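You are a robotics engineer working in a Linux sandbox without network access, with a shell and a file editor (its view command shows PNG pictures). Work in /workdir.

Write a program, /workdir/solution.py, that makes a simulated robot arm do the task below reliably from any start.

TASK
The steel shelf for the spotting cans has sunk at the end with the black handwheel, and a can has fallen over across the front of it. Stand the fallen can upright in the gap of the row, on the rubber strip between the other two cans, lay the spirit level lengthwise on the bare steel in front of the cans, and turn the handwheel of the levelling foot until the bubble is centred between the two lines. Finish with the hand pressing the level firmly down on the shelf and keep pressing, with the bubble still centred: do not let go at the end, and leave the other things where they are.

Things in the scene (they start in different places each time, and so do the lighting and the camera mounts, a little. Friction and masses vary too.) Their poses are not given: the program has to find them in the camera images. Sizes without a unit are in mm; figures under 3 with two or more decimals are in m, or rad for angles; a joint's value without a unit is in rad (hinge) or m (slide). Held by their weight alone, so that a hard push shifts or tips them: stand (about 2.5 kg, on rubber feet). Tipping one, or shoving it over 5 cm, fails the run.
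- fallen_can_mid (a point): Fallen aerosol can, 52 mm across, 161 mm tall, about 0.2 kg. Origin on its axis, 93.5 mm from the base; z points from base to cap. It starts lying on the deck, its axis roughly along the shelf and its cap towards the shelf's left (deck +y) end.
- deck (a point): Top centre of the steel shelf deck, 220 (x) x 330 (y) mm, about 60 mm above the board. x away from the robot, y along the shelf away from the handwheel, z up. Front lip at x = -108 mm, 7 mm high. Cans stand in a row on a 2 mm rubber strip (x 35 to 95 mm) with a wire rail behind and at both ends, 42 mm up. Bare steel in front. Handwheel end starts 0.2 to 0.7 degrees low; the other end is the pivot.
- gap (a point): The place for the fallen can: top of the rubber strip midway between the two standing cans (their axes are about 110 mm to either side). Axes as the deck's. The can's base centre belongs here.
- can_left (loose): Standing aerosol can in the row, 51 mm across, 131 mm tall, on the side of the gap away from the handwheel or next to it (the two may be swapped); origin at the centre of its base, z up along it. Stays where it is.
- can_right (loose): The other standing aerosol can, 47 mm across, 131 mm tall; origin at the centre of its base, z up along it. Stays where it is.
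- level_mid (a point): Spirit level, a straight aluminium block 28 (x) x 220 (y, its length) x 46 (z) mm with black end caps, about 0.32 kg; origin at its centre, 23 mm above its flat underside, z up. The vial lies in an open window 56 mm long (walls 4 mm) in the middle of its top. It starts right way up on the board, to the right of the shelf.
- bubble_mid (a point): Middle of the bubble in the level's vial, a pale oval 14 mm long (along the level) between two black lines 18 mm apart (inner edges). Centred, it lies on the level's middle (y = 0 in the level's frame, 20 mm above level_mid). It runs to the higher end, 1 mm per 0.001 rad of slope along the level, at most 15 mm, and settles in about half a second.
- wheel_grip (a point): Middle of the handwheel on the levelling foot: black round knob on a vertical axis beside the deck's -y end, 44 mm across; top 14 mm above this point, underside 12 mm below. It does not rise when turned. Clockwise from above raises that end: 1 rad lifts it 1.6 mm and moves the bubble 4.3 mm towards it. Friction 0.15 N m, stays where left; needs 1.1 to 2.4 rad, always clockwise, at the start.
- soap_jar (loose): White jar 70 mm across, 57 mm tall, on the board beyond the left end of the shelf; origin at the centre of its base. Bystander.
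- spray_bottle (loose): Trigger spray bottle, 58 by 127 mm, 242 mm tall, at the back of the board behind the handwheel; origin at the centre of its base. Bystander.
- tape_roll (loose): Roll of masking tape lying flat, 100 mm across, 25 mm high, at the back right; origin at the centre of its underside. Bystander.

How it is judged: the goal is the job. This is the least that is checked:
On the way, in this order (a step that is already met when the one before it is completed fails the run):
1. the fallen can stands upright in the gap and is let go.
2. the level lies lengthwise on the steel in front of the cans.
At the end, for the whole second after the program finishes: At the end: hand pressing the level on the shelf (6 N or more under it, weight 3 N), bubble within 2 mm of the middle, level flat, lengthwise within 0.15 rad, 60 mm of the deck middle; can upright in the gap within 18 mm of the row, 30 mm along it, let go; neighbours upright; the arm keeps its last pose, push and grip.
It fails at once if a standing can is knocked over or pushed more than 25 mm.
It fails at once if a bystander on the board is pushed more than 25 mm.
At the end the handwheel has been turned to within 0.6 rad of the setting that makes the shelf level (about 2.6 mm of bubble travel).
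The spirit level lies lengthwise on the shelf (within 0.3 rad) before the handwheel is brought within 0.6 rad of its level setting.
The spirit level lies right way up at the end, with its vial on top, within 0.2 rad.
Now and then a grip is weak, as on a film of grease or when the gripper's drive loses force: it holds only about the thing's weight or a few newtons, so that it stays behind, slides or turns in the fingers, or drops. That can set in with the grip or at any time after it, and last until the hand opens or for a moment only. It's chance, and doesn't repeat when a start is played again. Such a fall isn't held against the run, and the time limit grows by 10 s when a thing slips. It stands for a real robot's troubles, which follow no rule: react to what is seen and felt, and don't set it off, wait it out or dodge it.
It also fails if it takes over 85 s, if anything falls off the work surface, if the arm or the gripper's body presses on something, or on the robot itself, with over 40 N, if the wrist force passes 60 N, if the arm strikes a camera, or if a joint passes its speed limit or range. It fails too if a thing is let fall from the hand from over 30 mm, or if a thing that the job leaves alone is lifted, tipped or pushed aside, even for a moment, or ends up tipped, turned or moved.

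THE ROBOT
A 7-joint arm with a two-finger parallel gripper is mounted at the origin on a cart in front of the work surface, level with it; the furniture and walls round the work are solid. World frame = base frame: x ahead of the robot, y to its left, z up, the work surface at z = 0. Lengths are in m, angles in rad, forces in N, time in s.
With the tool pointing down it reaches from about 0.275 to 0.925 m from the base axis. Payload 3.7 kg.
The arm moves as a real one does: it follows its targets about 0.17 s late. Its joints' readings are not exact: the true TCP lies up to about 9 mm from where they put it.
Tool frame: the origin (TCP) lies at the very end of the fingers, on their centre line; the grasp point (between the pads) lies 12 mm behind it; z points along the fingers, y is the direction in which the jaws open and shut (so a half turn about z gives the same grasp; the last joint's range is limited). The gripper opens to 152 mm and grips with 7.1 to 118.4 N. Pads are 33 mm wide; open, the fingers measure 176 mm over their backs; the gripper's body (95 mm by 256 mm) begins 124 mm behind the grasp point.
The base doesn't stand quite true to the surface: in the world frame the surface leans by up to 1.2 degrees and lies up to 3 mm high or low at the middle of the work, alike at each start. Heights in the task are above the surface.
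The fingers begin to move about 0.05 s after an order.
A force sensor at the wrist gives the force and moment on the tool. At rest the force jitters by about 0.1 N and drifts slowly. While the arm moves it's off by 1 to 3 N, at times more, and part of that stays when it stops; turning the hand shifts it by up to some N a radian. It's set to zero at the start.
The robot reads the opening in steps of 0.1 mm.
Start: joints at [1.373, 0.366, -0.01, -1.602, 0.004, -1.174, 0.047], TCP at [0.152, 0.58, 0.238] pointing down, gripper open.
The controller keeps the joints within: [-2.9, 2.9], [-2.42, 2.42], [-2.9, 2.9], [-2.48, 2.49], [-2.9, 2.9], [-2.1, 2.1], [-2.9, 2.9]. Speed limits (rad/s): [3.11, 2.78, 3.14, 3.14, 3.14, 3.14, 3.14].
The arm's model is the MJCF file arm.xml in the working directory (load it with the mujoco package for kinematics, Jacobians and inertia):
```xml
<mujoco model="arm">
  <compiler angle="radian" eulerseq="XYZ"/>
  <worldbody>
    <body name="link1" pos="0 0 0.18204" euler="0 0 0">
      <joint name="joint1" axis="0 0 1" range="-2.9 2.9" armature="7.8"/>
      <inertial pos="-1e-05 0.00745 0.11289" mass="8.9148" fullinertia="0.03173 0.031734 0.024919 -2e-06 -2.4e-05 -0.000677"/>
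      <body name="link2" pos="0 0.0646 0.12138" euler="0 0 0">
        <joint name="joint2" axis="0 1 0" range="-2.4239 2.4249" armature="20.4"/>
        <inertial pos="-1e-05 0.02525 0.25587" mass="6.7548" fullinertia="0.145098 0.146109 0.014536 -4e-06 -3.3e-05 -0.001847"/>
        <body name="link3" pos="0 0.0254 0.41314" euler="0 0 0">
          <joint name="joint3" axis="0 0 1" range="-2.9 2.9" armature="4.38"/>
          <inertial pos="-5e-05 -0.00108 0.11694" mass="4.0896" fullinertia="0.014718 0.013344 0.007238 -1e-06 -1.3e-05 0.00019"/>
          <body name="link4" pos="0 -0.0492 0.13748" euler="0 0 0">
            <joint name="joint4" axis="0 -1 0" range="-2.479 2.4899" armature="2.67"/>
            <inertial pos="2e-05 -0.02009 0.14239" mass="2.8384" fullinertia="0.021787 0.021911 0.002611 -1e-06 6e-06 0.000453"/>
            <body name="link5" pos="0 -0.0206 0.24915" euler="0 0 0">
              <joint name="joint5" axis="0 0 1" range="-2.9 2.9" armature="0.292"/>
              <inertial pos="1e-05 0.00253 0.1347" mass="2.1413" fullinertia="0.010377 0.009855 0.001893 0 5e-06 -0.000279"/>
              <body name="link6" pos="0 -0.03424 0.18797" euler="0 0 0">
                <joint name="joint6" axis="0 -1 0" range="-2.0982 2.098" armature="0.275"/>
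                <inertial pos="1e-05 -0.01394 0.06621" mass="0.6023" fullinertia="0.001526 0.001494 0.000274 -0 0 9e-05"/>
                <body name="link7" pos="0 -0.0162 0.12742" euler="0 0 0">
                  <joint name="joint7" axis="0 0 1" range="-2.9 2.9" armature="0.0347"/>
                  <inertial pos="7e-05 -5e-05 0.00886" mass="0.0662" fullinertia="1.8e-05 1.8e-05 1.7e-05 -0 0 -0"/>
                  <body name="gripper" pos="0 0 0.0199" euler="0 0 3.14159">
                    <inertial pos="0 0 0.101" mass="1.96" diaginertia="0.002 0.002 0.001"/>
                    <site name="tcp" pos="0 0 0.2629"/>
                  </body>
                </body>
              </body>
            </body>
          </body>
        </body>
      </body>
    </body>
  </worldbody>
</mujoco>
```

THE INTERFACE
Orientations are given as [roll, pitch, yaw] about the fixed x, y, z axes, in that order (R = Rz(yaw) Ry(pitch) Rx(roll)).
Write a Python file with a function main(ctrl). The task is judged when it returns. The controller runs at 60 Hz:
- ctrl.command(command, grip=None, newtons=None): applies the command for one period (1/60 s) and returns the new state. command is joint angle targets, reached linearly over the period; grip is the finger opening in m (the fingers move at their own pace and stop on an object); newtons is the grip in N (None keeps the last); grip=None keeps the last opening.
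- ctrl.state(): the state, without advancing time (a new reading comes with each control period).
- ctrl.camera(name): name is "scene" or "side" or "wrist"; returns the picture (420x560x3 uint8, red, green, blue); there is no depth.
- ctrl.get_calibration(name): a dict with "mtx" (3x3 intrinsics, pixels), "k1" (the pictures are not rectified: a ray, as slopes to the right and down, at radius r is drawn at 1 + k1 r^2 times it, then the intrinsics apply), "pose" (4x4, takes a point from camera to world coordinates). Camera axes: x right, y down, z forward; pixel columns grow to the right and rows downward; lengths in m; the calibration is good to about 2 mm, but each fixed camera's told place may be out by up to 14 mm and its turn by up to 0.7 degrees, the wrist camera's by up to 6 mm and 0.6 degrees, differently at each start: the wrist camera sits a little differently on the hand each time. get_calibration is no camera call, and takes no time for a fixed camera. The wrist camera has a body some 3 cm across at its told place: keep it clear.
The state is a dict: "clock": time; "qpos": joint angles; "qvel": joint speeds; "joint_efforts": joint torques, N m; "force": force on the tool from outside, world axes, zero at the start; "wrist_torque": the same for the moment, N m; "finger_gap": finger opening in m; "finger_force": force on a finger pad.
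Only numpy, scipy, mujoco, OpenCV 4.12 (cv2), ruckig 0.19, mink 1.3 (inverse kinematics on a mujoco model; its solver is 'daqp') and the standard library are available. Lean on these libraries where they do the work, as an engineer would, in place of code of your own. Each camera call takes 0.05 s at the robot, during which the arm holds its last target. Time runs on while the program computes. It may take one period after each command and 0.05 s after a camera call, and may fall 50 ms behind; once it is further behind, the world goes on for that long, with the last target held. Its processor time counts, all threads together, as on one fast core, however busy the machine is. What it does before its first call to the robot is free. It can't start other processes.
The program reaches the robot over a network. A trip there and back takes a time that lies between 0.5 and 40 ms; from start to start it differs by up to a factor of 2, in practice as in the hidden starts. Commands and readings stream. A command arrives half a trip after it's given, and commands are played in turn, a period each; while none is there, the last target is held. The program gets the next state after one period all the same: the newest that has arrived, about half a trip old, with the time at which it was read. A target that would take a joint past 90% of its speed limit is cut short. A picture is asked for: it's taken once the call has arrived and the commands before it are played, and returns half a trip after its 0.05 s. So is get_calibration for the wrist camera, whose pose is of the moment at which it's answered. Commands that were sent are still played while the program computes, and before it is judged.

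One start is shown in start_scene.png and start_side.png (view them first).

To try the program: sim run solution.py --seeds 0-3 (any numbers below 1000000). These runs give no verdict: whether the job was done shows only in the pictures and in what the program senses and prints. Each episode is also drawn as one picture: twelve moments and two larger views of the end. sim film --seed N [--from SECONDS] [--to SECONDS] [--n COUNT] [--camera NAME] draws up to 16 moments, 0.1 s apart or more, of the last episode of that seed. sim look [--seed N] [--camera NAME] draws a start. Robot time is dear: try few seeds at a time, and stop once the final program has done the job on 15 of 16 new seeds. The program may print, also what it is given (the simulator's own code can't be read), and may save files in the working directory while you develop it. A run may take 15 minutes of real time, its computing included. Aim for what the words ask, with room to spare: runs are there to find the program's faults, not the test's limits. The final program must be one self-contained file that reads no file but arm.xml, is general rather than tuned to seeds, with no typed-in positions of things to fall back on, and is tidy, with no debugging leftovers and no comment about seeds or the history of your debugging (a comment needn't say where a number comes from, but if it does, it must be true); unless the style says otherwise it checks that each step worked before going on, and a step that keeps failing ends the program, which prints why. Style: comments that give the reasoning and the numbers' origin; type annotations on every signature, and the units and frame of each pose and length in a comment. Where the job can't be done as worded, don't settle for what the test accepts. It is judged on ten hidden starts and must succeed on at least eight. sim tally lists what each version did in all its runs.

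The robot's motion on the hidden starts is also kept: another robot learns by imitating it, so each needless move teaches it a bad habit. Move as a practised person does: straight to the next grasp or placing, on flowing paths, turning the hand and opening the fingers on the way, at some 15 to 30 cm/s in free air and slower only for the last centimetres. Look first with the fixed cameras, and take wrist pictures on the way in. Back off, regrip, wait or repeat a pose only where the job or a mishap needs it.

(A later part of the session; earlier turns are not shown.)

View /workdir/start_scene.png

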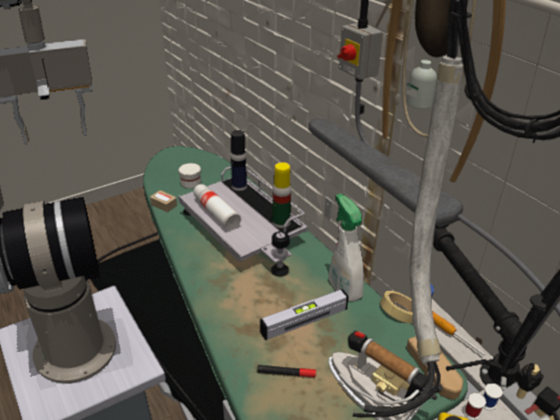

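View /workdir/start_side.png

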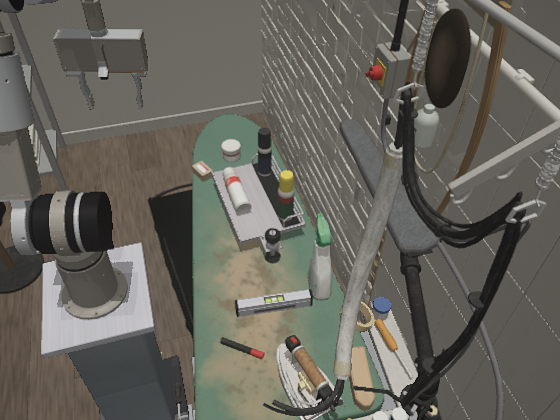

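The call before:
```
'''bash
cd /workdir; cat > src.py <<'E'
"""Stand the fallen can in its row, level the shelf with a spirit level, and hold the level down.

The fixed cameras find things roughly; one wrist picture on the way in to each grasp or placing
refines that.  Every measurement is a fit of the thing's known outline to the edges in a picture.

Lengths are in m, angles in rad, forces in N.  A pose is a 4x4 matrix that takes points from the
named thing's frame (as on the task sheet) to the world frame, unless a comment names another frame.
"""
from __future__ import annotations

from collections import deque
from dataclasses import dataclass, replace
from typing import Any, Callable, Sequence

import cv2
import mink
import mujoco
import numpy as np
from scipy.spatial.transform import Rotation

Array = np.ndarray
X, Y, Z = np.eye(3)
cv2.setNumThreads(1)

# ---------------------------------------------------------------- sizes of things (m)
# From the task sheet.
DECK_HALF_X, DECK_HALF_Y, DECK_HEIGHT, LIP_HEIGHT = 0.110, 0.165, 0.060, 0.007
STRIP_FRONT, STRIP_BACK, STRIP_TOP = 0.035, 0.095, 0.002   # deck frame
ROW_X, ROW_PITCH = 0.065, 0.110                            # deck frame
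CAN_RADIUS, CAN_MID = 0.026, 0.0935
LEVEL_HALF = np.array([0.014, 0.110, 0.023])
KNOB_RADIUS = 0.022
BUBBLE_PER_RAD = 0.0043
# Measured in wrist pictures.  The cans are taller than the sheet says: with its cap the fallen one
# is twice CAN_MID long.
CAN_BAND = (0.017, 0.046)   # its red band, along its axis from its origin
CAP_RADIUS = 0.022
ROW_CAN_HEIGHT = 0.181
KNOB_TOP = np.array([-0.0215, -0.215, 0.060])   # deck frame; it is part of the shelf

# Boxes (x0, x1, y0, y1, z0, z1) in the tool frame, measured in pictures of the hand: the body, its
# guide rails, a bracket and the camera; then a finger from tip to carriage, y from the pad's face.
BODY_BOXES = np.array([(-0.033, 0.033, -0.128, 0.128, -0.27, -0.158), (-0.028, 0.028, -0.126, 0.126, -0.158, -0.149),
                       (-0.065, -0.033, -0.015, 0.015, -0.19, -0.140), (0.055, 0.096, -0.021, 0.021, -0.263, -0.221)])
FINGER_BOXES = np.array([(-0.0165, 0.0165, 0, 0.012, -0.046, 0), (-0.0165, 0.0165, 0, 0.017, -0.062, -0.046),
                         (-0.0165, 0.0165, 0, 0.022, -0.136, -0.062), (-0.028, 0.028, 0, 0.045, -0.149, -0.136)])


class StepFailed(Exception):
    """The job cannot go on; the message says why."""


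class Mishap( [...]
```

        """Force on the tool (N, world axes), averaged over three readings."""
        return np.mean(self.forces, axis=0)

    def aim_at(self, position: Array) -> None:
        """Drop what is left of the motion and aim the fingertips here (world, m) at once."""
        self.position = position
        self.queue.extend([np.append(position, self.posture)] * len(self.WINDOW))

    def step(self) -> None:
        """One control period.  Raises Mishap if the hand runs into something or loses its load."""
        self.queue.append(np.append(self.position, self.posture))
        position, posture = np.split(self.WINDOW @ np.array(self.queue), [3])
        target = self.forward(posture)
        target[:3, 3] = position
        self.hand_task.set_target(mink.SE3.from_matrix(target))
        self.posture_task.set_target(posture)
        velocity = mink.solve_ik(self.sent, [self.hand_task, self.posture_task], PERIOD, "daqp", limits=self.limits)
        self.sent.integrate_inplace(velocity, PERIOD)
        self.state = self.ctrl.command(self.sent.q, grip=self.grip, newtons=self.newtons)
        before = np.linalg.norm(self.force())
        self.forces.append(self.state["force"])
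        if before <= BUMP_FORCE < np.linalg.norm(self.force()):
            self.posture = np.array(self.state["qpos"])
            self.aim_at(self.tool()[:3, 3])
            raise Mishap("the hand ran into something")
        if self.holding and self.state["finger_gap"] < self.holding - 0.010:
            self.holding = None
            raise Mishap("it slid out of the fingers")

    def joints_for(self, tool: Array, stance: Stance | None = None) -> Array:
        """Posture (rad) for a tool pose: in a new `stance`, or else the nearest to the present one."""
        seed = self.posture if stance is None else np.array(stance.joints)
        self.stance = stance or self.stance
        # If the last joint runs out of range, the pose may be had from its other end.
        for last in (seed[6], -2.0 * np.sign(seed[6])):
            joints = solve_joints(tool, self.stance.swivel, np.append(seed[:6], last))
            if joints is not None:
                return joints
        raise StepFailed("a pose is out of the arm's reach")

    def move(self, tool: Array, speed: float = FREE_SPEED, grip: float | None = None,
             stance: Stance | None = None, via: tuple[Array, float] | None = None) -> None:
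        """Go to a tool pose at `speed` (m/s), changing the opening to `grip` (m) on the way.

        `via` is a point to pass (world, m) and the share of the change of posture done by then.
        """
        posture = self.joints_for(tool, stance)
        if via:
            self.glide(via[0], self.posture + via[1] * (posture - self.posture), speed)
        self.glide(tool[:3, 3], posture, speed, grip)

    def glide(self, position: Array, posture: Array, speed: float = FREE_SPEED, grip: float | None = None) -> None:
        """Feed in the line to a fingertip place (world, m), a posture (rad) and an opening (m)."""
        seconds = max(np.linalg.norm(position - self.position) / speed, np.abs(posture - self.posture).max() / JOINT_SPEED)
        start = np.concatenate([self.position, self.posture, [self.grip]])
        end = np.concatenate([position, posture, [self.grip if grip is None else grip]])
        for row in np.linspace(start, end, 1 + max(1, round(seconds / PERIOD)))[1:]:
            self.position, self.posture, self.grip = row[:3], row[3:10], float(row[10])
            self.step()

    def wait(self, seconds: float) -> None:
        for _ in range(round(seconds / PERIOD)):
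            self.step()

    def arrive(self, tolerance: float) -> None:
        """Let the motion run out, until the fingertips are within `tolerance` (m) of their goal."""
        self.wait(len(self.WINDOW) * PERIOD)
        for _ in range(45):
            if np.linalg.norm(self.tool()[:3, 3] - self.position) < tolerance:
                return
            self.step()
        if np.linalg.norm(self.tool()[:3, 3] - self.position) > tolerance + 0.005:
            raise Mishap("the arm does not reach its goal")

    def close_on(self, width: float, newtons: float) -> None:
        """Grip a thing `width` (m) wide with `newtons`; raises Mishap if the grip does not take."""
        self.grip, self.newtons = width - 0.018, newtons
        gaps = deque([1.0], maxlen=4)
        for _ in range(45):
            self.step()
            gaps.append(self.state["finger_gap"])
            if np.ptp(gaps) < 0.0003 and self.state["finger_force"] > 0.6 * newtons:
                break
        DBG("closed", self.state["finger_gap"], self.state["finger_force"], self.force())
        if abs(self.state["finger_gap"] - width) > 0.005 or self.state["finger_force"] < 0.4 * newtons:
            raise Mishap("the grip did not take")

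    def release(self, opening: float, seconds: float) -> None:
        """Open to `opening` (m) over `seconds`, so that the thing settles gently."""
        self.holding = None
        for grip in np.linspace(self.state["finger_gap"], opening, round(seconds / PERIOD)):
            self.grip = float(grip)
            self.step()
        self.wait(0.12)

    def lower(self, depth: float, speed: float = 0.012) -> float | None:
        """Go down by at most `depth` (m) until something resists; returns the upward force (N) read
        before the contact, or None if there was none.

        The arm is stiff (some 15 N/mm, measured against the deck) and late, hence the low `speed` (m/s).
        """
        free = deque([self.force()[2]], maxlen=20)
        for _ in range(round(depth / speed / PERIOD) + len(self.WINDOW)):
            self.position = self.position - speed * PERIOD * Z
            self.step()
            if self.force()[2] - np.median(free) > 3.0:
                DBG("touch after", _ * speed * PERIOD, self.tool()[2, 3])
                self.aim_at(np.append(self.position[:2], self.tool()[2, 3]))
                return float(np.median(free))
            free.append(self.state["force"][2])
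        DBG("no touch")
        return None


# ---------------------------------------------------------------- the job
ATTEMPTS = 4
ROOM = 0.010             # m kept between the hand and the standing cans
TOUCH_FROM = 0.007       # m; a thing is lowered by feel from this far above where it should rest
CAN_OPENING = 0.070      # m; 9 mm to spare on either side
CAN_RELEASE = 0.064      # m; less, as a finger is then near the neighbour
CAN_RUN_IN = 0.04        # m before the gap at which the can is upright and is looked at
CAN_HOVER = 0.016        # m between the can's base and the strip on the way into the gap
LEVEL_OPENING = 0.060    # m
LEVEL_PLACE = np.array([-0.043, -0.005, LEVEL_HALF[2]])   # deck frame, m: about the middle of the bare steel
# With the jaws across the level, the wide gripper body reaches over the row and is lower than the
# caps.  Rolled towards the robot by this angle (rad) it clears them by some 15 mm, so the level is
# set down on its front edge and rocks flat as the jaws open; it would topple only past 0.55 rad.
LEVEL_ROLL = 0.23
KNOB_OPENING = 0.072     # m
KNOB_DEPTH = 0.015       # m of the knob between the pads; shallow, to keep the body above the cans
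KNOB_YAW = 1.2           # rad, deck frame; from here the camera sees the knob and the vial at once
BUBBLE_TOLERANCE = 0.001   # m, half of what the task allows
PRESS_OPENING = 0.074    # m; a fingertip on either side of the 56 mm window, with the vial in sight
PRESS_FORCE = 12.0       # N from the hand; the task asks for 3 N on top of the level's weight


def can_grasp(along: float, lean: float, roll: float) -> Array:
    """Tool pose in the can's frame, with the camera on the cap's side and the tips 9 mm past the axis.

    The fingers cross the axis `along` (m) from the origin, heading `roll` (rad) round from the can's
    x axis, and the hand leans by `lean` (rad) towards the cap.
    """
    square = np.eye(4)
    square[:3, :3] = np.column_stack([Z, -Y, X])
    return pose(along * Z, roll * Z) @ pose(rotvec=lean * Y) @ square @ pose(0.009 * Z)


def lowest_point(frame: Array, half: Array) -> float:
    """Height (m) of the lowest corner of a box of half sizes `half` (m) at a pose."""
    return float(frame[2, 3] - np.abs(frame[2, :3]) @ half)


class Job:
    """The steps of the task, and what is known of the scene.

    The things' poses are kept in the deck frame, so that they gain from each better look at the shelf.
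    """

    def __init__(self, ctrl: Any) -> None:
        self.ctrl = ctrl
        self.arm = Arm(ctrl)
        self.calibration = {name: ctrl.get_calibration(name) for name in ("wrist", "side", "scene")}

        # The fingers are the one thing whose place is known exactly, so they calibrate the wrist camera.
        self.mount = correct_mount(self.picture("wrist").within(self.arm.tool()), self.arm.grip)

        # The fixed cameras may be 3 cm out at the shelf, so each is placed relative to the shelf instead.
        views = {name: self.picture(name) for name in ("side", "scene")}
        rough = search_deck(views["side"])
        decks = {name: fit_deck(view, rough, (0.015, 0.02, 0.003, 0.005, 0.005, 0.05)) for name, view in views.items()}
        self.deck = shifted(decks["side"], (decks["scene"] - decks["side"])[:3, 3] / 2)
        fixed = [view.within(decks[name]) for name, view in views.items()]
        self.fixed_poses = {name: view.pose for name, view in zip(views, fixed)}   # deck frame

        self.row = [fit_row_can(fixed, side) for side in (1, -1)]   # deck frame, m
        self.gap = np.array([ROW_X, (self.row[0][1] + self.row[1][1]) / 2, STRIP_TOP])   # deck frame, m
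        self.clearance = Clearance(self.row)
        self.can, can_support = search_lying_can(fixed, np.arange(-0.45, 0.46, 0.15))   # deck frame
        self.level, level_support = search_level(fixed)   # deck frame
        self.knob = pose(KNOB_TOP)   # deck frame
        DBG("start", self.row, self.can[:3, 3], can_support, self.level[:3, 3], level_support)
        if min(can_support, level_support) < SUPPORT:
            raise StepFailed("the fallen can or the level is not found")

    def report(self, text: str) -> None:
        print(f"{self.arm.state['clock']:5.1f} s  {text}")

    def picture(self, name: str) -> View:
        """A picture with the camera's pose as told at the start."""
        told = self.calibration[name]
        image = self.ctrl.camera(name).astype(np.float32)
        return View(image, np.array(told["mtx"]), float(told["k1"]), np.array(told["pose"]))

    def look(self) -> View:
        """A wrist view in the deck frame; the arm should be nearly still."""
        arm = self.arm
        before = np.array(arm.state["qpos"])
        view = replace(self.picture("wrist"), pose=self.mount)
        arm.state = self.ctrl.state()
        # The picture is taken one network trip after the first reading and 0.05 s before the second.
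        tool = arm.forward(0.7 * before + 0.3 * np.array(arm.state["qpos"]))
        return replace(view, pose=inv(self.deck) @ tool @ self.mount, hidden=hand_mask(view, arm.state["finger_gap"]))

    def fixed_views(self) -> list[View]:
        """Fresh views from the fixed cameras, in the deck frame."""
        return [replace(self.picture(name), pose=at) for name, at in self.fixed_poses.items()]

    def go(self, tool: Array, speed: float = FREE_SPEED, grip: float | None = None, stance: Stance | None = None,
           via: tuple[Sequence[float], float] | None = None) -> None:
        """Arm.move with the pose and the via point in the deck frame."""
        self.arm.move(self.deck @ tool, speed, grip, stance, via and (apply(self.deck, via[0]), via[1]))

    def hand(self) -> Array:
        """The tool pose the arm is heading for, in the deck frame."""
        return inv(self.deck) @ self.arm.goal()

    def way_out(self) -> tuple[Sequence[float], float] | None:
        """Via point (deck frame, m) by which a level hand gets clear of the row before it turns down."""
        if self.arm.stance is not HAND_LEVEL:
            return None
        return (min(self.hand()[0, 3], -0.06), self.hand()[1, 3] - 0.02, 0.135), 0.25

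    def see_held(self, view: View, held: Array, outline: Outline, plausible: Callable[[View, Array], bool]) -> Array:
        """Pose (tool frame) of the thing in the fingers, which was gripped at `held`."""
        view = replace(view, pose=self.mount)
        seen, support = fit_outline([view], outline, in_jaws(held), (0.004, 0.004, 0.04))
        DBG("held", (inv(held) @ seen)[:3, 3], tilt(inv(held) @ seen), support, plausible(view, seen))
        if support < SUPPORT or not plausible(view, seen):
            guesses = [pose(rotvec=turn * Y) @ pose((x, 0, z)) @ held for turn in np.arange(-0.8, 0.81, 0.2)
                       for x in np.arange(-0.04, 0.041, 0.01) for z in (0, 0.01, 0.02)]
            guesses = [guess for guess in guesses if plausible(view, guess)]
            seen, support = best_fit([view], outline, guesses, in_jaws, (0.005, 0.005, 0.1))
            DBG("held again", (inv(held) @ seen)[:3, 3], tilt(inv(held) @ seen), support)
            if support < SUPPORT:
                raise Mishap("it has shifted too far in the fingers")
        return seen

    def persist(self, name: str, attempt: Callable[[], None], recover: Callable[[], bool]) -> None:
        """Do a step.  After a mishap, `recover` takes stock and says whether the step is done anyway."""
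        for count in range(ATTEMPTS):
            try:
                if not (count and recover()):
                    attempt()
                self.report(f"{name}: done")
                return
            except Mishap as mishap:
                self.report(f"{name}: {mishap}")
        raise StepFailed(f"{name} failed {ATTEMPTS} times")

    def let_go(self, opening: float) -> None:
        """After a mishap, set down whatever is still in the fingers, open to `opening` (m) and draw back."""
        arm = self.arm
        if arm.holding:
            hand = self.hand()
            if hand[0, 3] > LEVEL_PLACE[0] and abs(hand[1, 3]) < DECK_HALF_Y:
                self.go(shifted(hand, (LEVEL_PLACE[0] - hand[0, 3]) * X), NEAR_SPEED)
            arm.holding = None
            arm.lower(self.hand()[2, 3] + DECK_HEIGHT - 0.015, 0.025)
        arm.release(opening, 0.3)
        self.go(backed(self.hand(), 0.055), NEAR_SPEED)

    # ------------------------------------------------------------ the can
    def can_place(self, held: Array) -> Array:
        """Tool pose (deck frame) that stands the can in the gap; `held` is the can in the tool frame.

        The hand is nearly level then.  Straight from the front the wrist would be too close to the
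        shoulder, so it comes from the left, by the least angle that the elbow allows.
        """
        tool = inv(held)
        tool = pose(rotvec=-np.arctan2(tool[1, 2], tool[0, 2]) * Z) @ tool
        for heading in np.arange(0.1, 0.9, 0.03):
            place = pose(self.gap + CAN_MID * Z, -heading * Z) @ tool
            if elbow_can_fold(self.deck @ backed(place, CAN_RUN_IN)):
                break
        return place

    def plan_can_grasp(self) -> Array:
        """The first grasp (tool pose in the can's frame), by preference, with room at both ends of the carry.

        Just above the middle is best: a can that turns in the fingers then hangs base down.  A lean
        raises the wrist at the gap, but brings the gripper's body towards the left can at the pick.
        """
        if tilt(self.can) < 0.5:
            options = [(0.02, 0.6, -roll) for roll in np.arange(0.2, 1.5, 0.15)]
            options = [o for o in options if elbow_can_fold(self.deck @ backed(self.can @ can_grasp(*o), 0.1))]
        else:
            options = [(along, lean, roll) for along in np.arange(0.005, -0.04, -0.0075)
                       for lean in (0.26, 0.17, 0.09, 0.0) for roll in (0, -0.08, 0.08, -0.16, 0.16)]
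            options.sort(key=lambda o: abs(o[0] - 0.005) / 0.01 + (0.26 - o[1]) / 0.09 + abs(o[2]) / 0.07)
        best_room, best = -np.inf, np.eye(4)
        for option in options:
            grasp = can_grasp(*option)
            room = self.clearance(self.can @ grasp, CAN_OPENING)
            if room > best_room:
                room = min(room, self.clearance(self.can_place(inv(grasp)), CAN_RELEASE))
            if room > best_room:
                best_room, best = room, grasp
            if room >= ROOM:
                break
        DBG("plan", np.array(option), best_room)
        if best_room < 0.002:
            raise StepFailed("there is no room for the hand at the can")
        return best

    def pick_can(self) -> Array:
        """Grip the can; returns its pose in the tool frame."""
        arm = self.arm
        grasp = self.can @ self.plan_can_grasp()
        if tilt(self.can) < 0.5:
            self.go(backed(grasp, 0.09), grip=0.09, stance=HAND_LEVEL)
            axes, spread = (0, 1, 2), (0.006, 0.006, 0.004)
        else:
            # From 0.17 m back the whole deck is in the picture.  The elbow swings out early, before
            # it can get to the chain.
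            hover = backed(grasp, 0.17)
            self.go(hover, grip=0.13, stance=UNDER_CHAIN, via=(0.7 * self.hand()[:3, 3] + 0.3 * hover[:3, 3], 0.6))
            axes, spread = (1, 2, 3), (0.004, 0.005, 0.04)
        arm.arrive(0.004)
        view = self.look()
        if not self.deck_measured:
            better = fit_deck(view, np.eye(4), (0.012, 0.012, 0.004, 0.012, 0.012, 0.02))
            self.deck, view, self.deck_measured = self.deck @ better, view.within(better), True
            DBG("deck world", self.deck[:3, 3], Rotation.from_matrix(self.deck[:3, :3]).as_rotvec())
        self.can, support = fit_outline([view], can_outline, free_about(self.can, axes), spread)
        DBG("can", self.can[:3, 3], support)
        if support < 0.35 or not looks_like_can(view, self.can):
            raise Mishap("the can is not where it was seen")
        grasp = self.plan_can_grasp()
        self.go(backed(self.can @ grasp, 0.05), grip=CAN_OPENING)
        self.go(self.can @ grasp, NEAR_SPEED)
        arm.arrive(0.003)
        arm.close_on(2 * CAN_RADIUS, 50)
        arm.holding = 2 * CAN_RADIUS
        return inv(grasp)

    def swing_can_up(self, held: Array) -> None:
        """Turn the can (`held`, tool frame) upright on the way to the gap, its base always just clear of
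        the deck, so that it has no way to fall."""
        arm = self.arm
        half = np.array([CAN_RADIUS, CAN_RADIUS, CAN_MID])
        self.go(shifted(self.hand(), (0.022 - lowest_point(self.hand() @ held, half)) * Z), NEAR_SPEED)
        end = shifted(backed(self.can_place(held), CAN_RUN_IN), CAN_HOVER * Z)
        first, last = arm.posture, arm.joints_for(self.deck @ end, HAND_LEVEL)
        start = self.hand()[:3, 3]
        for share in np.linspace(0, 1, 7)[1:]:
            posture = first + share * (last - first)
            tool = inv(self.deck) @ arm.forward(posture)
            tool[:3, 3] = start + share ** 2 * (end[:3, 3] - start)
            tool[2, 3] += 0.024 - 0.006 * share - lowest_point(tool @ held, half)
            for _ in range(8):
                if self.clearance(tool, 2 * CAN_RADIUS) > ROOM:
                    break
                tool[0, 3] -= 0.01
            arm.glide(apply(self.deck, tool[:3, 3]), posture)

    def stand_can(self) -> None:
        arm = self.arm
        held = self.pick_can()
        self.swing_can_up(held)
        arm.arrive(0.005)
        view = self.look()

        # The joints' reading errors are different in this posture; the neighbours show by how much.
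        def row_outline(eye: Array) -> Array:
            return np.vstack([row_can_outline(eye - can) + np.append(can, np.zeros(7)) for can in self.row])

        row, support = fit_outline([view], row_outline, free_about(np.eye(4), (0, 1, 2)), (0.005, 0.005, 0.005))
        DBG("row", row[:3, 3], support)
        if support < 0.35:
            raise Mishap("the neighbouring cans are not recognised")

        held = self.see_held(view, held, can_outline, looks_like_can)
        place = self.can_place(held)
        if self.clearance(place, CAN_RELEASE) < 0.003 or not -0.8 < place[2, 2] < 0.1:
            raise Mishap("the can has shifted too far in the fingers")
        self.go(row @ shifted(place, 0.012 * Z), 0.1)
        self.go(row @ shifted(place, TOUCH_FROM * Z), 0.04)
        # Without a felt contact the can has slid up a weak grip, and is down all the same.
        arm.lower(TOUCH_FROM + 0.008)
        arm.release(CAN_RELEASE, 0.15)

        view = self.look().within(row)
        stood = pose(self.gap + CAN_MID * Z)
        self.can, support = fit_outline([view], can_outline, free_about(stood, (0, 1, 2, 3, 4)), (0.005, 0.005, 0.004, 0.02, 0.02))
        DBG("stood", self.can[:3, 3], tilt(self.can), support)
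        if support < 0.35 or not looks_like_can(view, self.can) or not self.can_in_gap():
            raise Mishap("the can does not stand in the gap")
        self.go(backed(self.hand(), 0.055), NEAR_SPEED)

    def can_in_gap(self) -> bool:
        """Upright, and within two thirds of what the task allows across and along the row."""
        off = np.abs(self.can[:2, 3] - self.gap[:2])
        return bool(tilt(self.can) < 0.12 and off[0] < 0.012 and off[1] < 0.02)

    def recover_can(self) -> bool:
        """Let go, rise out of the cameras' way and find the can again; True if it stands in the gap."""
        self.let_go(CAN_OPENING)
        self.go(pose((-0.07, 0, 0.2)) @ hand_down(np.pi / 2), grip=0.13, stance=UNDER_CHAIN, via=self.way_out())
        self.arm.arrive(0.004)
        views = [self.look()] + self.fixed_views()
        for first in range(len(views)):
            ordered = views[first:] + views[:first]
            self.can, support = max(search_lying_can(ordered, np.arange(-np.pi, np.pi, 0.2)),
                                    search_standing_can(ordered), key=lambda fit: fit[1])
            DBG("refound", first, self.can[:3, 3], self.can[:3, 2], support)
            if support > SUPPORT:
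                return self.can_in_gap()
        raise Mishap("the can is not seen lying or standing")

    # ------------------------------------------------------------ the level
    def pick_level(self) -> Array:
        """Grip the level across its middle; returns its pose in the tool frame."""
        arm = self.arm
        # Of its two ends, +y is to be the one that needs the smaller turn to point along the shelf.
        if self.level[0, 1] + self.level[1, 1] < 0:
            self.level = self.level @ pose(rotvec=np.pi * Z)
        # Leaning back by 0.17 rad keeps the camera away from the spray bottle.
        grasp = pose(-0.001 * Z, 0.17 * X) @ hand_down(np.pi / 2)
        # A level that has dropped on to the deck may leave room only for a rolled hand, which tips it.
        for roll in np.linspace(0, LEVEL_ROLL, 4):
            if self.clearance(self.level @ self.rolled(roll) @ grasp, LEVEL_OPENING) > ROOM / 2:
                break
        else:
            raise StepFailed("there is no room for the hand at the level")
        self.go(backed(self.level @ self.rolled(roll) @ grasp, 0.13), grip=0.09, stance=PAST_CHAIN, via=self.way_out())
        arm.arrive(0.004)
        view = self.look()
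        self.level, support = fit_outline([view], level_outline, free_about(self.level, (0, 1, 2, 5)), (0.008, 0.008, 0.004, 0.03))
        DBG("level", self.level[:3, 3], support, roll)
        if support < SUPPORT or not looks_like_level(view, self.level):
            raise Mishap("the level is not where it was seen")
        tool = self.level @ self.rolled(roll) @ grasp
        self.go(backed(tool, 0.045), grip=LEVEL_OPENING)
        self.go(tool, NEAR_SPEED)
        arm.arrive(0.003)
        arm.close_on(2 * LEVEL_HALF[0], 60)
        arm.holding = 2 * LEVEL_HALF[0]
        return inv(grasp)

    @staticmethod
    def rolled(angle: float) -> Array:
        """The level's pose, in its own frame, when tipped by `angle` (rad) on to its -x lower edge."""
        pivot = pose((-LEVEL_HALF[0], 0, -LEVEL_HALF[2]))
        return pivot @ pose(rotvec=-angle * Y) @ inv(pivot)

    def lay_level(self) -> None:
        arm = self.arm
        held = self.pick_level()
        tipped = pose(LEVEL_PLACE) @ self.rolled(LEVEL_ROLL)
        self.go(shifted(self.hand(), 0.03 * Z), 0.18)
        if self.level[2, 3] < 0:
            # Up and away from the spray bottle first; the turn is made just above the handwheel.
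            high = KNOB_TOP[2] + 0.018 + LEVEL_HALF[2]
            self.go(shifted(self.level, (high - self.level[2, 3]) * Z - 0.04 * X) @ inv(held))
            self.go(pose((-0.075, -0.15, high)) @ inv(held))
            self.go(shifted(tipped, (-0.01, -0.015, 0.05)) @ inv(held))
        self.go(shifted(tipped, 0.022 * Z) @ inv(held), 0.18)
        arm.wait(0.3)
        seen = self.see_held(self.look(), held, level_outline, looks_like_level)
        # The picture tells a slip well, but small differences are better known from the pick.
        if tilt(inv(held) @ seen) > 0.03 or np.linalg.norm((seen - held)[:3, 3]) > 0.003:
            held = seen
        if self.clearance(tipped @ inv(held), LEVEL_OPENING) < 0.002:
            raise Mishap("the level has shifted too far in the fingers")
        self.go(shifted(tipped, TOUCH_FROM * Z) @ inv(held), 0.08)
        arm.lower(TOUCH_FROM + 0.008)
        arm.release(LEVEL_OPENING, 0.4)
        self.go(backed(self.hand(), 0.045), NEAR_SPEED)
        self.level = pose(LEVEL_PLACE)
        self.check_level()

    def check_level(self) -> None:
        """On the way to the handwheel, see that the level lies right, read it, and find the knob."""
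        self.go(self.knob @ hand_down(KNOB_YAW) @ pose((0.04, 0, -0.055)), grip=KNOB_OPENING + 0.01, stance=PAST_CHAIN)
        self.arm.arrive(0.003)
        view = self.look()
        self.read_level(view)
        if not self.level_in_place():
            raise Mishap("the level does not lie in its place")
        self.knob, support = fit_outline([view], knob_outline, free_about(self.knob, (0, 1)), (0.004, 0.004))
        DBG("knob", self.knob[:3, 3], support)
        if support < SUPPORT:
            raise StepFailed("the handwheel is not recognised")

    def read_level(self, view: View) -> None:
        """Update the level's pose and its bubble from a view in the deck frame."""
        spread = (0.004, 0.005, 0.002, 0.02)
        level, support = fit_outline([view], level_outline, free_about(self.level, (0, 1, 2, 5)), spread)
        if support < SUPPORT or not looks_like_level(view, level):
            raise Mishap("the level is not seen where it should lie")
        self.level, self.bubble = level, read_bubble(view, level)
        DBG("on deck", level[:3, 3], level[0, 1], support, "bubble", self.bubble)

    def level_in_place(self) -> bool:
        """Lengthwise on the bare steel, inside the task's 0.15 rad and 60 mm from the middle."""
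        x, y, z = self.level[:3, 3]
        return bool(abs(self.level[0, 1]) < 0.08 and np.hypot(x, y) < 0.056 and x < 0 < z)

    def recover_level(self) -> bool:
        """Let go, rise and find the level again; True if it lies in its place."""
        self.let_go(LEVEL_OPENING + 0.01)
        hand = self.hand()
        above = pose((min(hand[0, 3], -0.05), hand[1, 3], 0.16)) @ hand_down(np.arctan2(hand[1, 0], hand[0, 0]))
        self.go(above, grip=0.12)
        self.arm.arrive(0.004)
        views = [self.look()] + self.fixed_views()
        for view in views:
            self.level, support = search_level([view])
            DBG("refound", self.level[:3, 3], self.level[:3, 1], support)
            if support > 0.6:
                break
        else:
            raise Mishap("the level is not seen lying right way up")
        if not self.level_in_place():
            return False
        self.level = self.level @ pose(rotvec=np.pi * (self.level[1, 1] < 0) * Z)
        self.check_level()
        return True

    # ------------------------------------------------------------ the handwheel, and the press
    def turn_wheel(self) -> None:
        """Turn the knob by what the last reading of the bubble calls for."""
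        arm = self.arm
        turn = self.bubble / BUBBLE_PER_RAD   # rad, clockwise
        self.report(f"bubble at {1000 * self.bubble:+.1f} mm: turning {turn:+.2f} rad")
        grip = self.knob @ hand_down(min(KNOB_YAW, turn)) @ pose(KNOB_DEPTH * Z)
        self.go(backed(grip, KNOB_DEPTH + 0.018), 0.2, grip=KNOB_OPENING)
        self.go(grip, 0.1)
        arm.arrive(0.0015)
        free = arm.force()
        arm.close_on(2 * KNOB_RADIUS, 25)
        count = max(1, round(abs(turn) / 1.2 / PERIOD))
        for i in range(count + 30):   # half a second more for the arm to catch up
            # Give way to sideways force beyond the sensor's error, so as not to drag the shelf along.
            push = (arm.force() - free) * [1, 1, 0]
            arm.position = arm.position + unit(push) * max(np.linalg.norm(push) - 3.0, 0) * 0.0004 * PERIOD
            arm.posture = arm.posture + np.eye(7)[6] * turn / count * (i < count)
            arm.step()
            if i % 30 == 29: DBG("   turning", arm.force() - free, arm.state["wrist_torque"][2], arm.state["finger_force"])
        arm.release(KNOB_OPENING, 0.12)
        self.go(backed(self.hand(), KNOB_DEPTH + 0.018), NEAR_SPEED)

    def level_and_press(self) -> None:
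        """Turn the wheel, read the bubble on the way to the level, and press the level down."""
        arm = self.arm
        on_top = pose(LEVEL_HALF[2] * Z) @ hand_down(0)
        if abs(self.bubble) > BUBBLE_TOLERANCE:
            self.turn_wheel()
        self.go(backed(self.level @ on_top, 0.028), grip=PRESS_OPENING)
        arm.arrive(0.003)
        self.read_level(self.look())
        if abs(self.bubble) > BUBBLE_TOLERANCE:
            raise Mishap("the bubble is not centred yet")
        self.go(backed(self.level @ on_top, TOUCH_FROM), 0.08)
        free = arm.lower(TOUCH_FROM + 0.008)
        if free is None:
            raise Mishap("the fingertips do not meet the level")
        self.press(free)
        self.read_level(self.look())
        if abs(self.bubble) > 1.5 * BUBBLE_TOLERANCE or not self.level_in_place():
            raise Mishap("the level or its bubble moved under the hand")
        self.report(f"pressing with {arm.force()[2] - free:.1f} N, bubble at {1000 * self.bubble:+.1f} mm")

    def press(self, free: float) -> None:
        """Build up the press until it is steady; `free` is the upward force (N) read without contact."""
        arm = self.arm
        # The joints' friction takes up about the first half millimetre.
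        arm.aim_at(arm.position - 0.0005 * Z)
        steady = 0
        for _ in range(240):
            short = PRESS_FORCE - (arm.force()[2] - free)
            steady = steady + 1 if abs(short) < 3.0 else 0
            if steady > 20:
                return
            if abs(short) > 1.5:
                arm.aim_at(arm.position - np.clip(0.0003 * short, -0.002, 0.002) * PERIOD * Z)
            arm.step()
            if _ % 10 == 0: DBG("   press", short)
        raise Mishap("the press does not settle")

    def lift_clear(self) -> bool:
        """After a mishap at the wheel or the level, open and rise above both."""
        self.arm.release(PRESS_OPENING, 0.1)
        hand = self.hand()
        self.go(shifted(hand, max(KNOB_TOP[2] + 0.018 - hand[2, 3], 0) * Z), NEAR_SPEED)
        return False

    def run(self) -> None:
        self.persist("standing the can", self.stand_can, self.recover_can)
        self.persist("laying the level", self.lay_level, self.recover_level)
        self.persist("levelling and pressing", self.level_and_press, self.lift_clear)


def main(ctrl: Any) -> None:
    try:
        Job(ctrl).run()
    except StepFailed as failure:
        print(f"Stopped: {failure}")
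E
python - <<'E'
s=open('src.py').read()
s=s.replace('''        self.knob = pose(KNOB_TOP)   # deck frame
''','''        self.knob = pose(KNOB_TOP)   # deck frame
        self.bubble = 0.0   # m from the middle of the vial towards deck +y, as last read
''').replace('''        fixed = [view.within(decks''','''        self.deck_measured = False   # by the wrist camera
        fixed = [view.within(decks''')
open('src.py','w').write(s)
E
cat > build.sh <<'E'
cat src.py dbg.py > dev.py
grep -v 'DBG(' src.py > solution.py
E
sh build.sh; sim run dev.py --seeds 1-3
```

```text
seed 1: ran (27.19 s, 0.23 s of it while the program computed)
  peaks (forces smoothed over 0.04 s; joint_speed as a share of its limit): {'wrist_N': 13.06, 'joint_speed': 0.58}
  printed:
      0.2  . deck [0.5455 0.1975 0.0616] [ 0.0025 -0.0017  0.1317] 0.9667
      0.2  . deck [0.5461 0.2125 0.0661] [ 0.0127 -0.0059  0.1411] 0.9333
      0.3  . start [array([0.0609, 0.1105, 0.002 ]), array([ 0.0615, -0.117 ,  0.002 ])] [-0.0633  0.0191  0.026 ] 0.9479 [-0.1422 -0.4106 -0.037 ] 1.0
      0.3  . plan [-0.0025  0.17    0.    ] 0.0127
      3.0  . deck [0.0077 0.0164 0.0031] [ 0.0078 -0.0039  0.0122] 1.0
      3.0  . deck world [0.5513 0.2223 0.0669] [ 0.0105 -0.0051  0.1438]
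      3.0  . can [-0.0647  0.0195  0.026 ] 0.7917
      3.0  . plan [-0.0025  0.17    0.    ] 0.0127
      4.4  . closed 0.0514 49.9991 [ 0.543   1.1963 -0.7157]
      6.4  . row [-0.0077  0.0039 -0.0043] 0.8333
      6.4  . held [ 0.0015  0.     -0.001 ] 0.0042 0.9661 True
      8.3  . touch after 0.018 0.1493
      8.7  . stood [ 0.0641 -0.0046  0.0888] 0.0077 0.973
      9.1 s  standing the can: done
     11.6  . level [-0.1473 -0.4233 -0.0367] 1.0 0.0
     12.9  . closed 0.0278 59.8866 [-2.1637  0.2814  2.6493]
     15.7  . held [-0.     -0.002   0.0004] 0.0262 0.9375 True
     16.8  . touch after 0.0114 0.0905
     19.0  . on deck [-0.0446 -0.0062  0.0201] 0.0011 0.961 bubble 0.0081
     19.0  . knob [-0.0227 -0.2191  0.06  ] 1.0
     19.0 s  laying the level: done
     19.0 s  bubble at +8.1 mm: turning +1.89 rad
     20.3  . closed 0.0428 25.0185 [-1.2495  1.6369  2.5621]
     20.8  .    turning [0.8192 1.0894 3.0885] 0.1831 24.9881
     21.3  .    turning [-0.0897 -2.5889  2.5069] 0.2074 24.854
     21.8  .    turning [-1.2653 -1.4544  3.0336] 0.1835 24.7804
     22.3  .    turning [-2.0892 -3.1291 -0.5323] 0.1525 24.9123
     24.3  . on deck [-0.0491 -0.0047  0.0199] -0.0016 0.9643 bubble 0.0009
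     25.4  . touch after 0.0092 0.1111
     25.4  .    press 6.5013
     25.6  .    press -0.5323
     25.7  .    press -0.6148
     25.8  . on deck [-0.0457 -0.0051  0.0192] -0.0017 0.9882 bubble 0.0014
     25.8 s  pressing with 12.7 N, bubble at +1.4 mm
     25.8 s  levelling and pressing: done
    logs/1799223996.56.pkl
seed 2: ran (35.77 s, 0.21 s of it while the program computed)
  peaks (forces smoothed over 0.04 s; joint_speed as a share of its limit): {'wrist_N': 21.58, 'joint_speed': 0.51}
  printed:
      0.2  . deck [0.5449 0.1649 0.0648] [ 0.0143 -0.0025 -0.1174] 0.9583
      0.2  . deck [0.525  0.1625 0.0658] [ 0.0121 -0.0061 -0.122 ] 0.9583
      0.3  . start [array([0.0644, 0.1048, 0.002 ]), array([ 0.0594, -0.1118,  0.002 ])] [-0.0694  0.0125  0.026 ] 0.9323 [ 0.0277 -0.3485 -0.037 ] 1.0
      0.3  . plan [-0.0025  0.17    0.    ] 0.0128
      3.0  . deck [ 0.0057 -0.0063  0.002 ] [0.0006 0.007  0.0042] 0.9892
      3.0  . deck world [0.5399 0.1567 0.0672] [ 0.0154  0.0044 -0.1131]
      3.0  . can [-0.067  0.013  0.026] 0.8333
      3.0  . plan [-0.0025  0.17    0.    ] 0.0101
      4.4  . closed 0.0513 49.9941 [ 0.4101  0.4206 -0.0799]
      6.4  . row [-0.0055  0.002  -0.0055] 0.7162
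      6.4  . held [ 0.0027  0.     -0.0035] 0.0169 1.0 True
      8.4  . touch after 0.018 0.1501
      8.7  . stood [ 0.0663 -0.0046  0.0888] 0.0043 0.9867
      9.1 s  standing the can: done
     11.3  . level [ 0.0257 -0.3589 -0.035 ] 1.0 0.0
     12.6  . closed 0.0278 59.8774 [-0.8343 -0.2087  2.2795]
     15.2  . held [-0.     -0.0017  0.0013] 0.0285 0.8438 True
     16.4  . touch after 0.0114 0.0913
     18.5  . on deck [-0.0388 -0.0054  0.0193] -0.0003 0.9351 bubble 0.0066
     18.5  . knob [-0.0223 -0.2194  0.06  ] 1.0
     18.5 s  laying the level: done
     18.5 s  bubble at +6.6 mm: turning +1.54 rad
     19.8  . closed 0.0426 24.9922 [-0.1812  0.692   1.3134]
     20.2  .    turning [0.8345 0.4719 3.2425] 0.185 24.9435
     20.8  .    turning [ 1.9574 -2.5084  2.2308] 0.199 24.7112
     21.2  .    turning [-2.0562 -6.2095 -2.8699] 0.2132 24.6907
     23.5  . on deck [-0.0416 -0.0044  0.0192] -0.0014 0.9176 bubble 0.0008
     24.4  . touch after 0.008 0.1125
     24.5  .    press 8.8571
     24.6  .    press 9.2842
     24.8  .    press 8.8413
     25.0  .    press 12.0189
     25.1  .    press 10.9837
     25.3  .    press 12.2189
     25.5  .    press 12.0471
     25.6  .    press -6.5631
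     25.8  .    press -7.9181
     26.0  .    press -7.9059
     26.1  .    press -7.8914
     26.3  .    press -7.8825
     26.5  .    press -7.916
     26.6  .    press -7.8891
     26.8  .    press -7.8696
     27.0  .    press -7.9026
     27.1  .    press -7.8405
     27.3  .    press -7.8776
     27.5  .    press -7.8201
     27.6  .    press -7.8928
     27.8  .    press -7.9081
     28.0  .    press -7.8848
     28.1  .    press -7.8596
     28.3  .    press -7.8804
     28.4 s  levelling and pressing: the press does not settle
     29.3  . on deck [-0.0478 -0.0046  0.0185] 0.0126 0.9012 bubble 0.0009
     30.4  . touch after 0.0094 0.1104
     30.4  .    press 8.655
     30.6  .    press -9.5023
     30.8  .    press -9.5179
     30.9  .    press -9.5198
     31.1  .    press -9.4487
     31.3  .    press -9.5002
     31.4  .    press -9.4887
     31.6  .    press -9.5492
     31.8  .    press -9.5273
     31.9  .    press -9.5038
     32.1  .    press -9.4424
     32.3  .    press -9.5108
     32.4  .    press -9.506
     32.6  .    press -9.5046
     32.8  .    press -9.5155
     32.9  .    press -9.4654
     33.1  .    press -9.5676
     33.3  .    press -9.4608
     33.4  .    press -9.5123
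     33.6  .    press -9.1452
     33.8  .    press -8.6143
     33.9  .    press -3.371
     34.1  .    press -2.7396
     34.3  .    press -2.6384
     34.4  . on deck [-0.0483 -0.0049  0.0181] 0.0145 0.8916 bubble 0.0008
     34.4 s  pressing with 14.7 N, bubble at +0.8 mm
     34.4 s  levelling and pressing: done
    logs/1799224010.18.pkl
seed 3: ran (46.03 s, 0.25 s of it while the program computed)
  peaks (forces smoothed over 0.04 s; joint_speed as a share of its limit): {'wrist_N': 23.69, 'joint_speed': 0.49}
  printed:
      0.2  . deck [0.5307 0.1279 0.0601] [-0.0033 -0.0026  0.0196] 0.9583
      0.2  . deck [0.5142 0.1352 0.0622] [ 0.0019 -0.0054  0.0307] 0.9833
      0.3  . start [array([0.0608, 0.1065, 0.002 ]), array([ 0.0617, -0.1162,  0.002 ])] [-0.0747  0.0055  0.026 ] 0.9583 [-0.0615 -0.3393 -0.037 ] 1.0
      0.3  . plan [-0.0025  0.17    0.    ] 0.0126
      3.2  . deck [0.008  0.0176 0.0059] [0.0089 0.0049 0.0122] 1.0
      3.2  . deck world [0.5301 0.1494 0.067 ] [0.0056 0.0024 0.0318]
      3.2  . can [-0.0736  0.0075  0.026 ] 0.8125
      3.2  . plan [-0.0025  0.17    0.    ] 0.0101
      4.6  . closed 0.0513 49.9995 [-0.2883  0.8511  0.9393]
      6.8  . row [-0.0073  0.0048 -0.0047] 0.662
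      6.8  . held [0.0077 0.     0.0009] 0.0036 0.9194 True
      8.7  . touch after 0.0184 0.1461
      9.1  . stood [ 0.0669 -0.0081  0.0886] 0.0169 0.9474
      9.4 s  standing the can: done
     11.6  . level [-0.0646 -0.3521 -0.0377] 1.0 0.0
     12.9  . closed 0.0278 59.9846 [-0.0133 -0.8738  0.9469]
     15.6  . held [-0.     -0.0016 -0.0001] 0.0305 0.9375 True
     16.4  . touch after 0.0082 0.0945
     18.6  . on deck [-0.0394 -0.003   0.0208] -0.009 0.9733 bubble 0.0086
     18.6  . knob [-0.0218 -0.2183  0.06  ] 1.0
     18.6 s  laying the level: done
     18.6 s  bubble at +8.6 mm: turning +2.01 rad
     19.9  . closed 0.0425 24.9917 [0.1005 0.1156 0.7375]
     20.4  .    turning [1.493  0.3611 3.5574] 0.1835 24.934
     20.9  .    turning [ 4.2126 -3.2844  2.9302] 0.2327 24.7098
     21.4  .    turning [ 1.5724 -3.9166 -0.837 ] 0.2099 24.8527
     21.9  .    turning [-2.0647 -7.3317 -2.9325] 0.1972 25.1284
     24.1  . on deck [-0.0429 -0.0006  0.0194] -0.0102 0.9647 bubble 0.0013
     24.1 s  levelling and pressing: the bubble is not centred yet
     24.4 s  bubble at +1.3 mm: turning +0.29 rad
     26.6  . closed 0.0425 24.973 [-1.5783 -2.5405  2.9723]
     27.1  .    turning [ 0.1644 -4.8581  3.1016] 0.1868 24.9337
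     29.4 s  levelling and pressing: the level is not seen where it should lie
     29.7 s  bubble at +1.3 mm: turning +0.29 rad
     31.9  . closed 0.0425 24.9731 [-1.119  -2.2662  2.6905]
     32.4  .    turning [ 0.4421 -4.5381  2.8238] 0.1985 24.9272
     34.7  . on deck [-0.0474 -0.0002  0.0181] -0.0083 0.9756 bubble -0.0012
     34.7 s  levelling and pressing: the bubble is not centred yet
     35.0 s  bubble at -1.2 mm: turning -0.29 rad
     37.1  . closed 0.0425 25.0795 [-1.838  -3.9308  8.1089]
     37.6  .    turning [-1.5823  0.2257  9.9001] -0.1349 25.0536
     39.9  . on deck [-0.0456  0.      0.018 ] -0.0099 0.931 bubble 0.0001
     40.9  . touch after 0.0086 0.1103
     40.9  .    press 8.4012
     41.1  .    press -11.2161
     41.2  .    press -11.1704
     41.4  .    press -11.1744
     41.6  .    press -11.1614
     41.8  .    press -11.1675
     41.9  .    press -11.2441
     42.1  .    press -11.1449
     42.2  .    press -11.1707
     42.4  .    press -11.1797
     42.6  .    press -11.269
     42.8  .    press -11.2287
     42.9  .    press -11.1678
     43.1  .    press -11.2282
     43.2  .    press -11.2287
     43.4  .    press -11.2251
     43.6  .    press -9.8078
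     43.8  .    press -9.3533
     43.9  .    press -9.2403
     44.1  .    press -9.2082
     44.2  .    press -5.5165
     44.4  .    press -2.4104
     44.6  .    press -2.2285
     44.7  . on deck [-0.0458 -0.0001  0.0182] -0.0069 0.9405 bubble 0.0004
     44.7 s  pressing with 13.7 N, bubble at +0.4 mm
     44.7 s  levelling and pressing: done
    logs/1799224024.95.pkl
seed 1 drawn, picture: /workdir/pics/film_24_1.png
seed 2 drawn, picture: /workdir/pics/film_24_2.png
seed 3 drawn, picture: /workdir/pics/film_24_3.png
3 run
```

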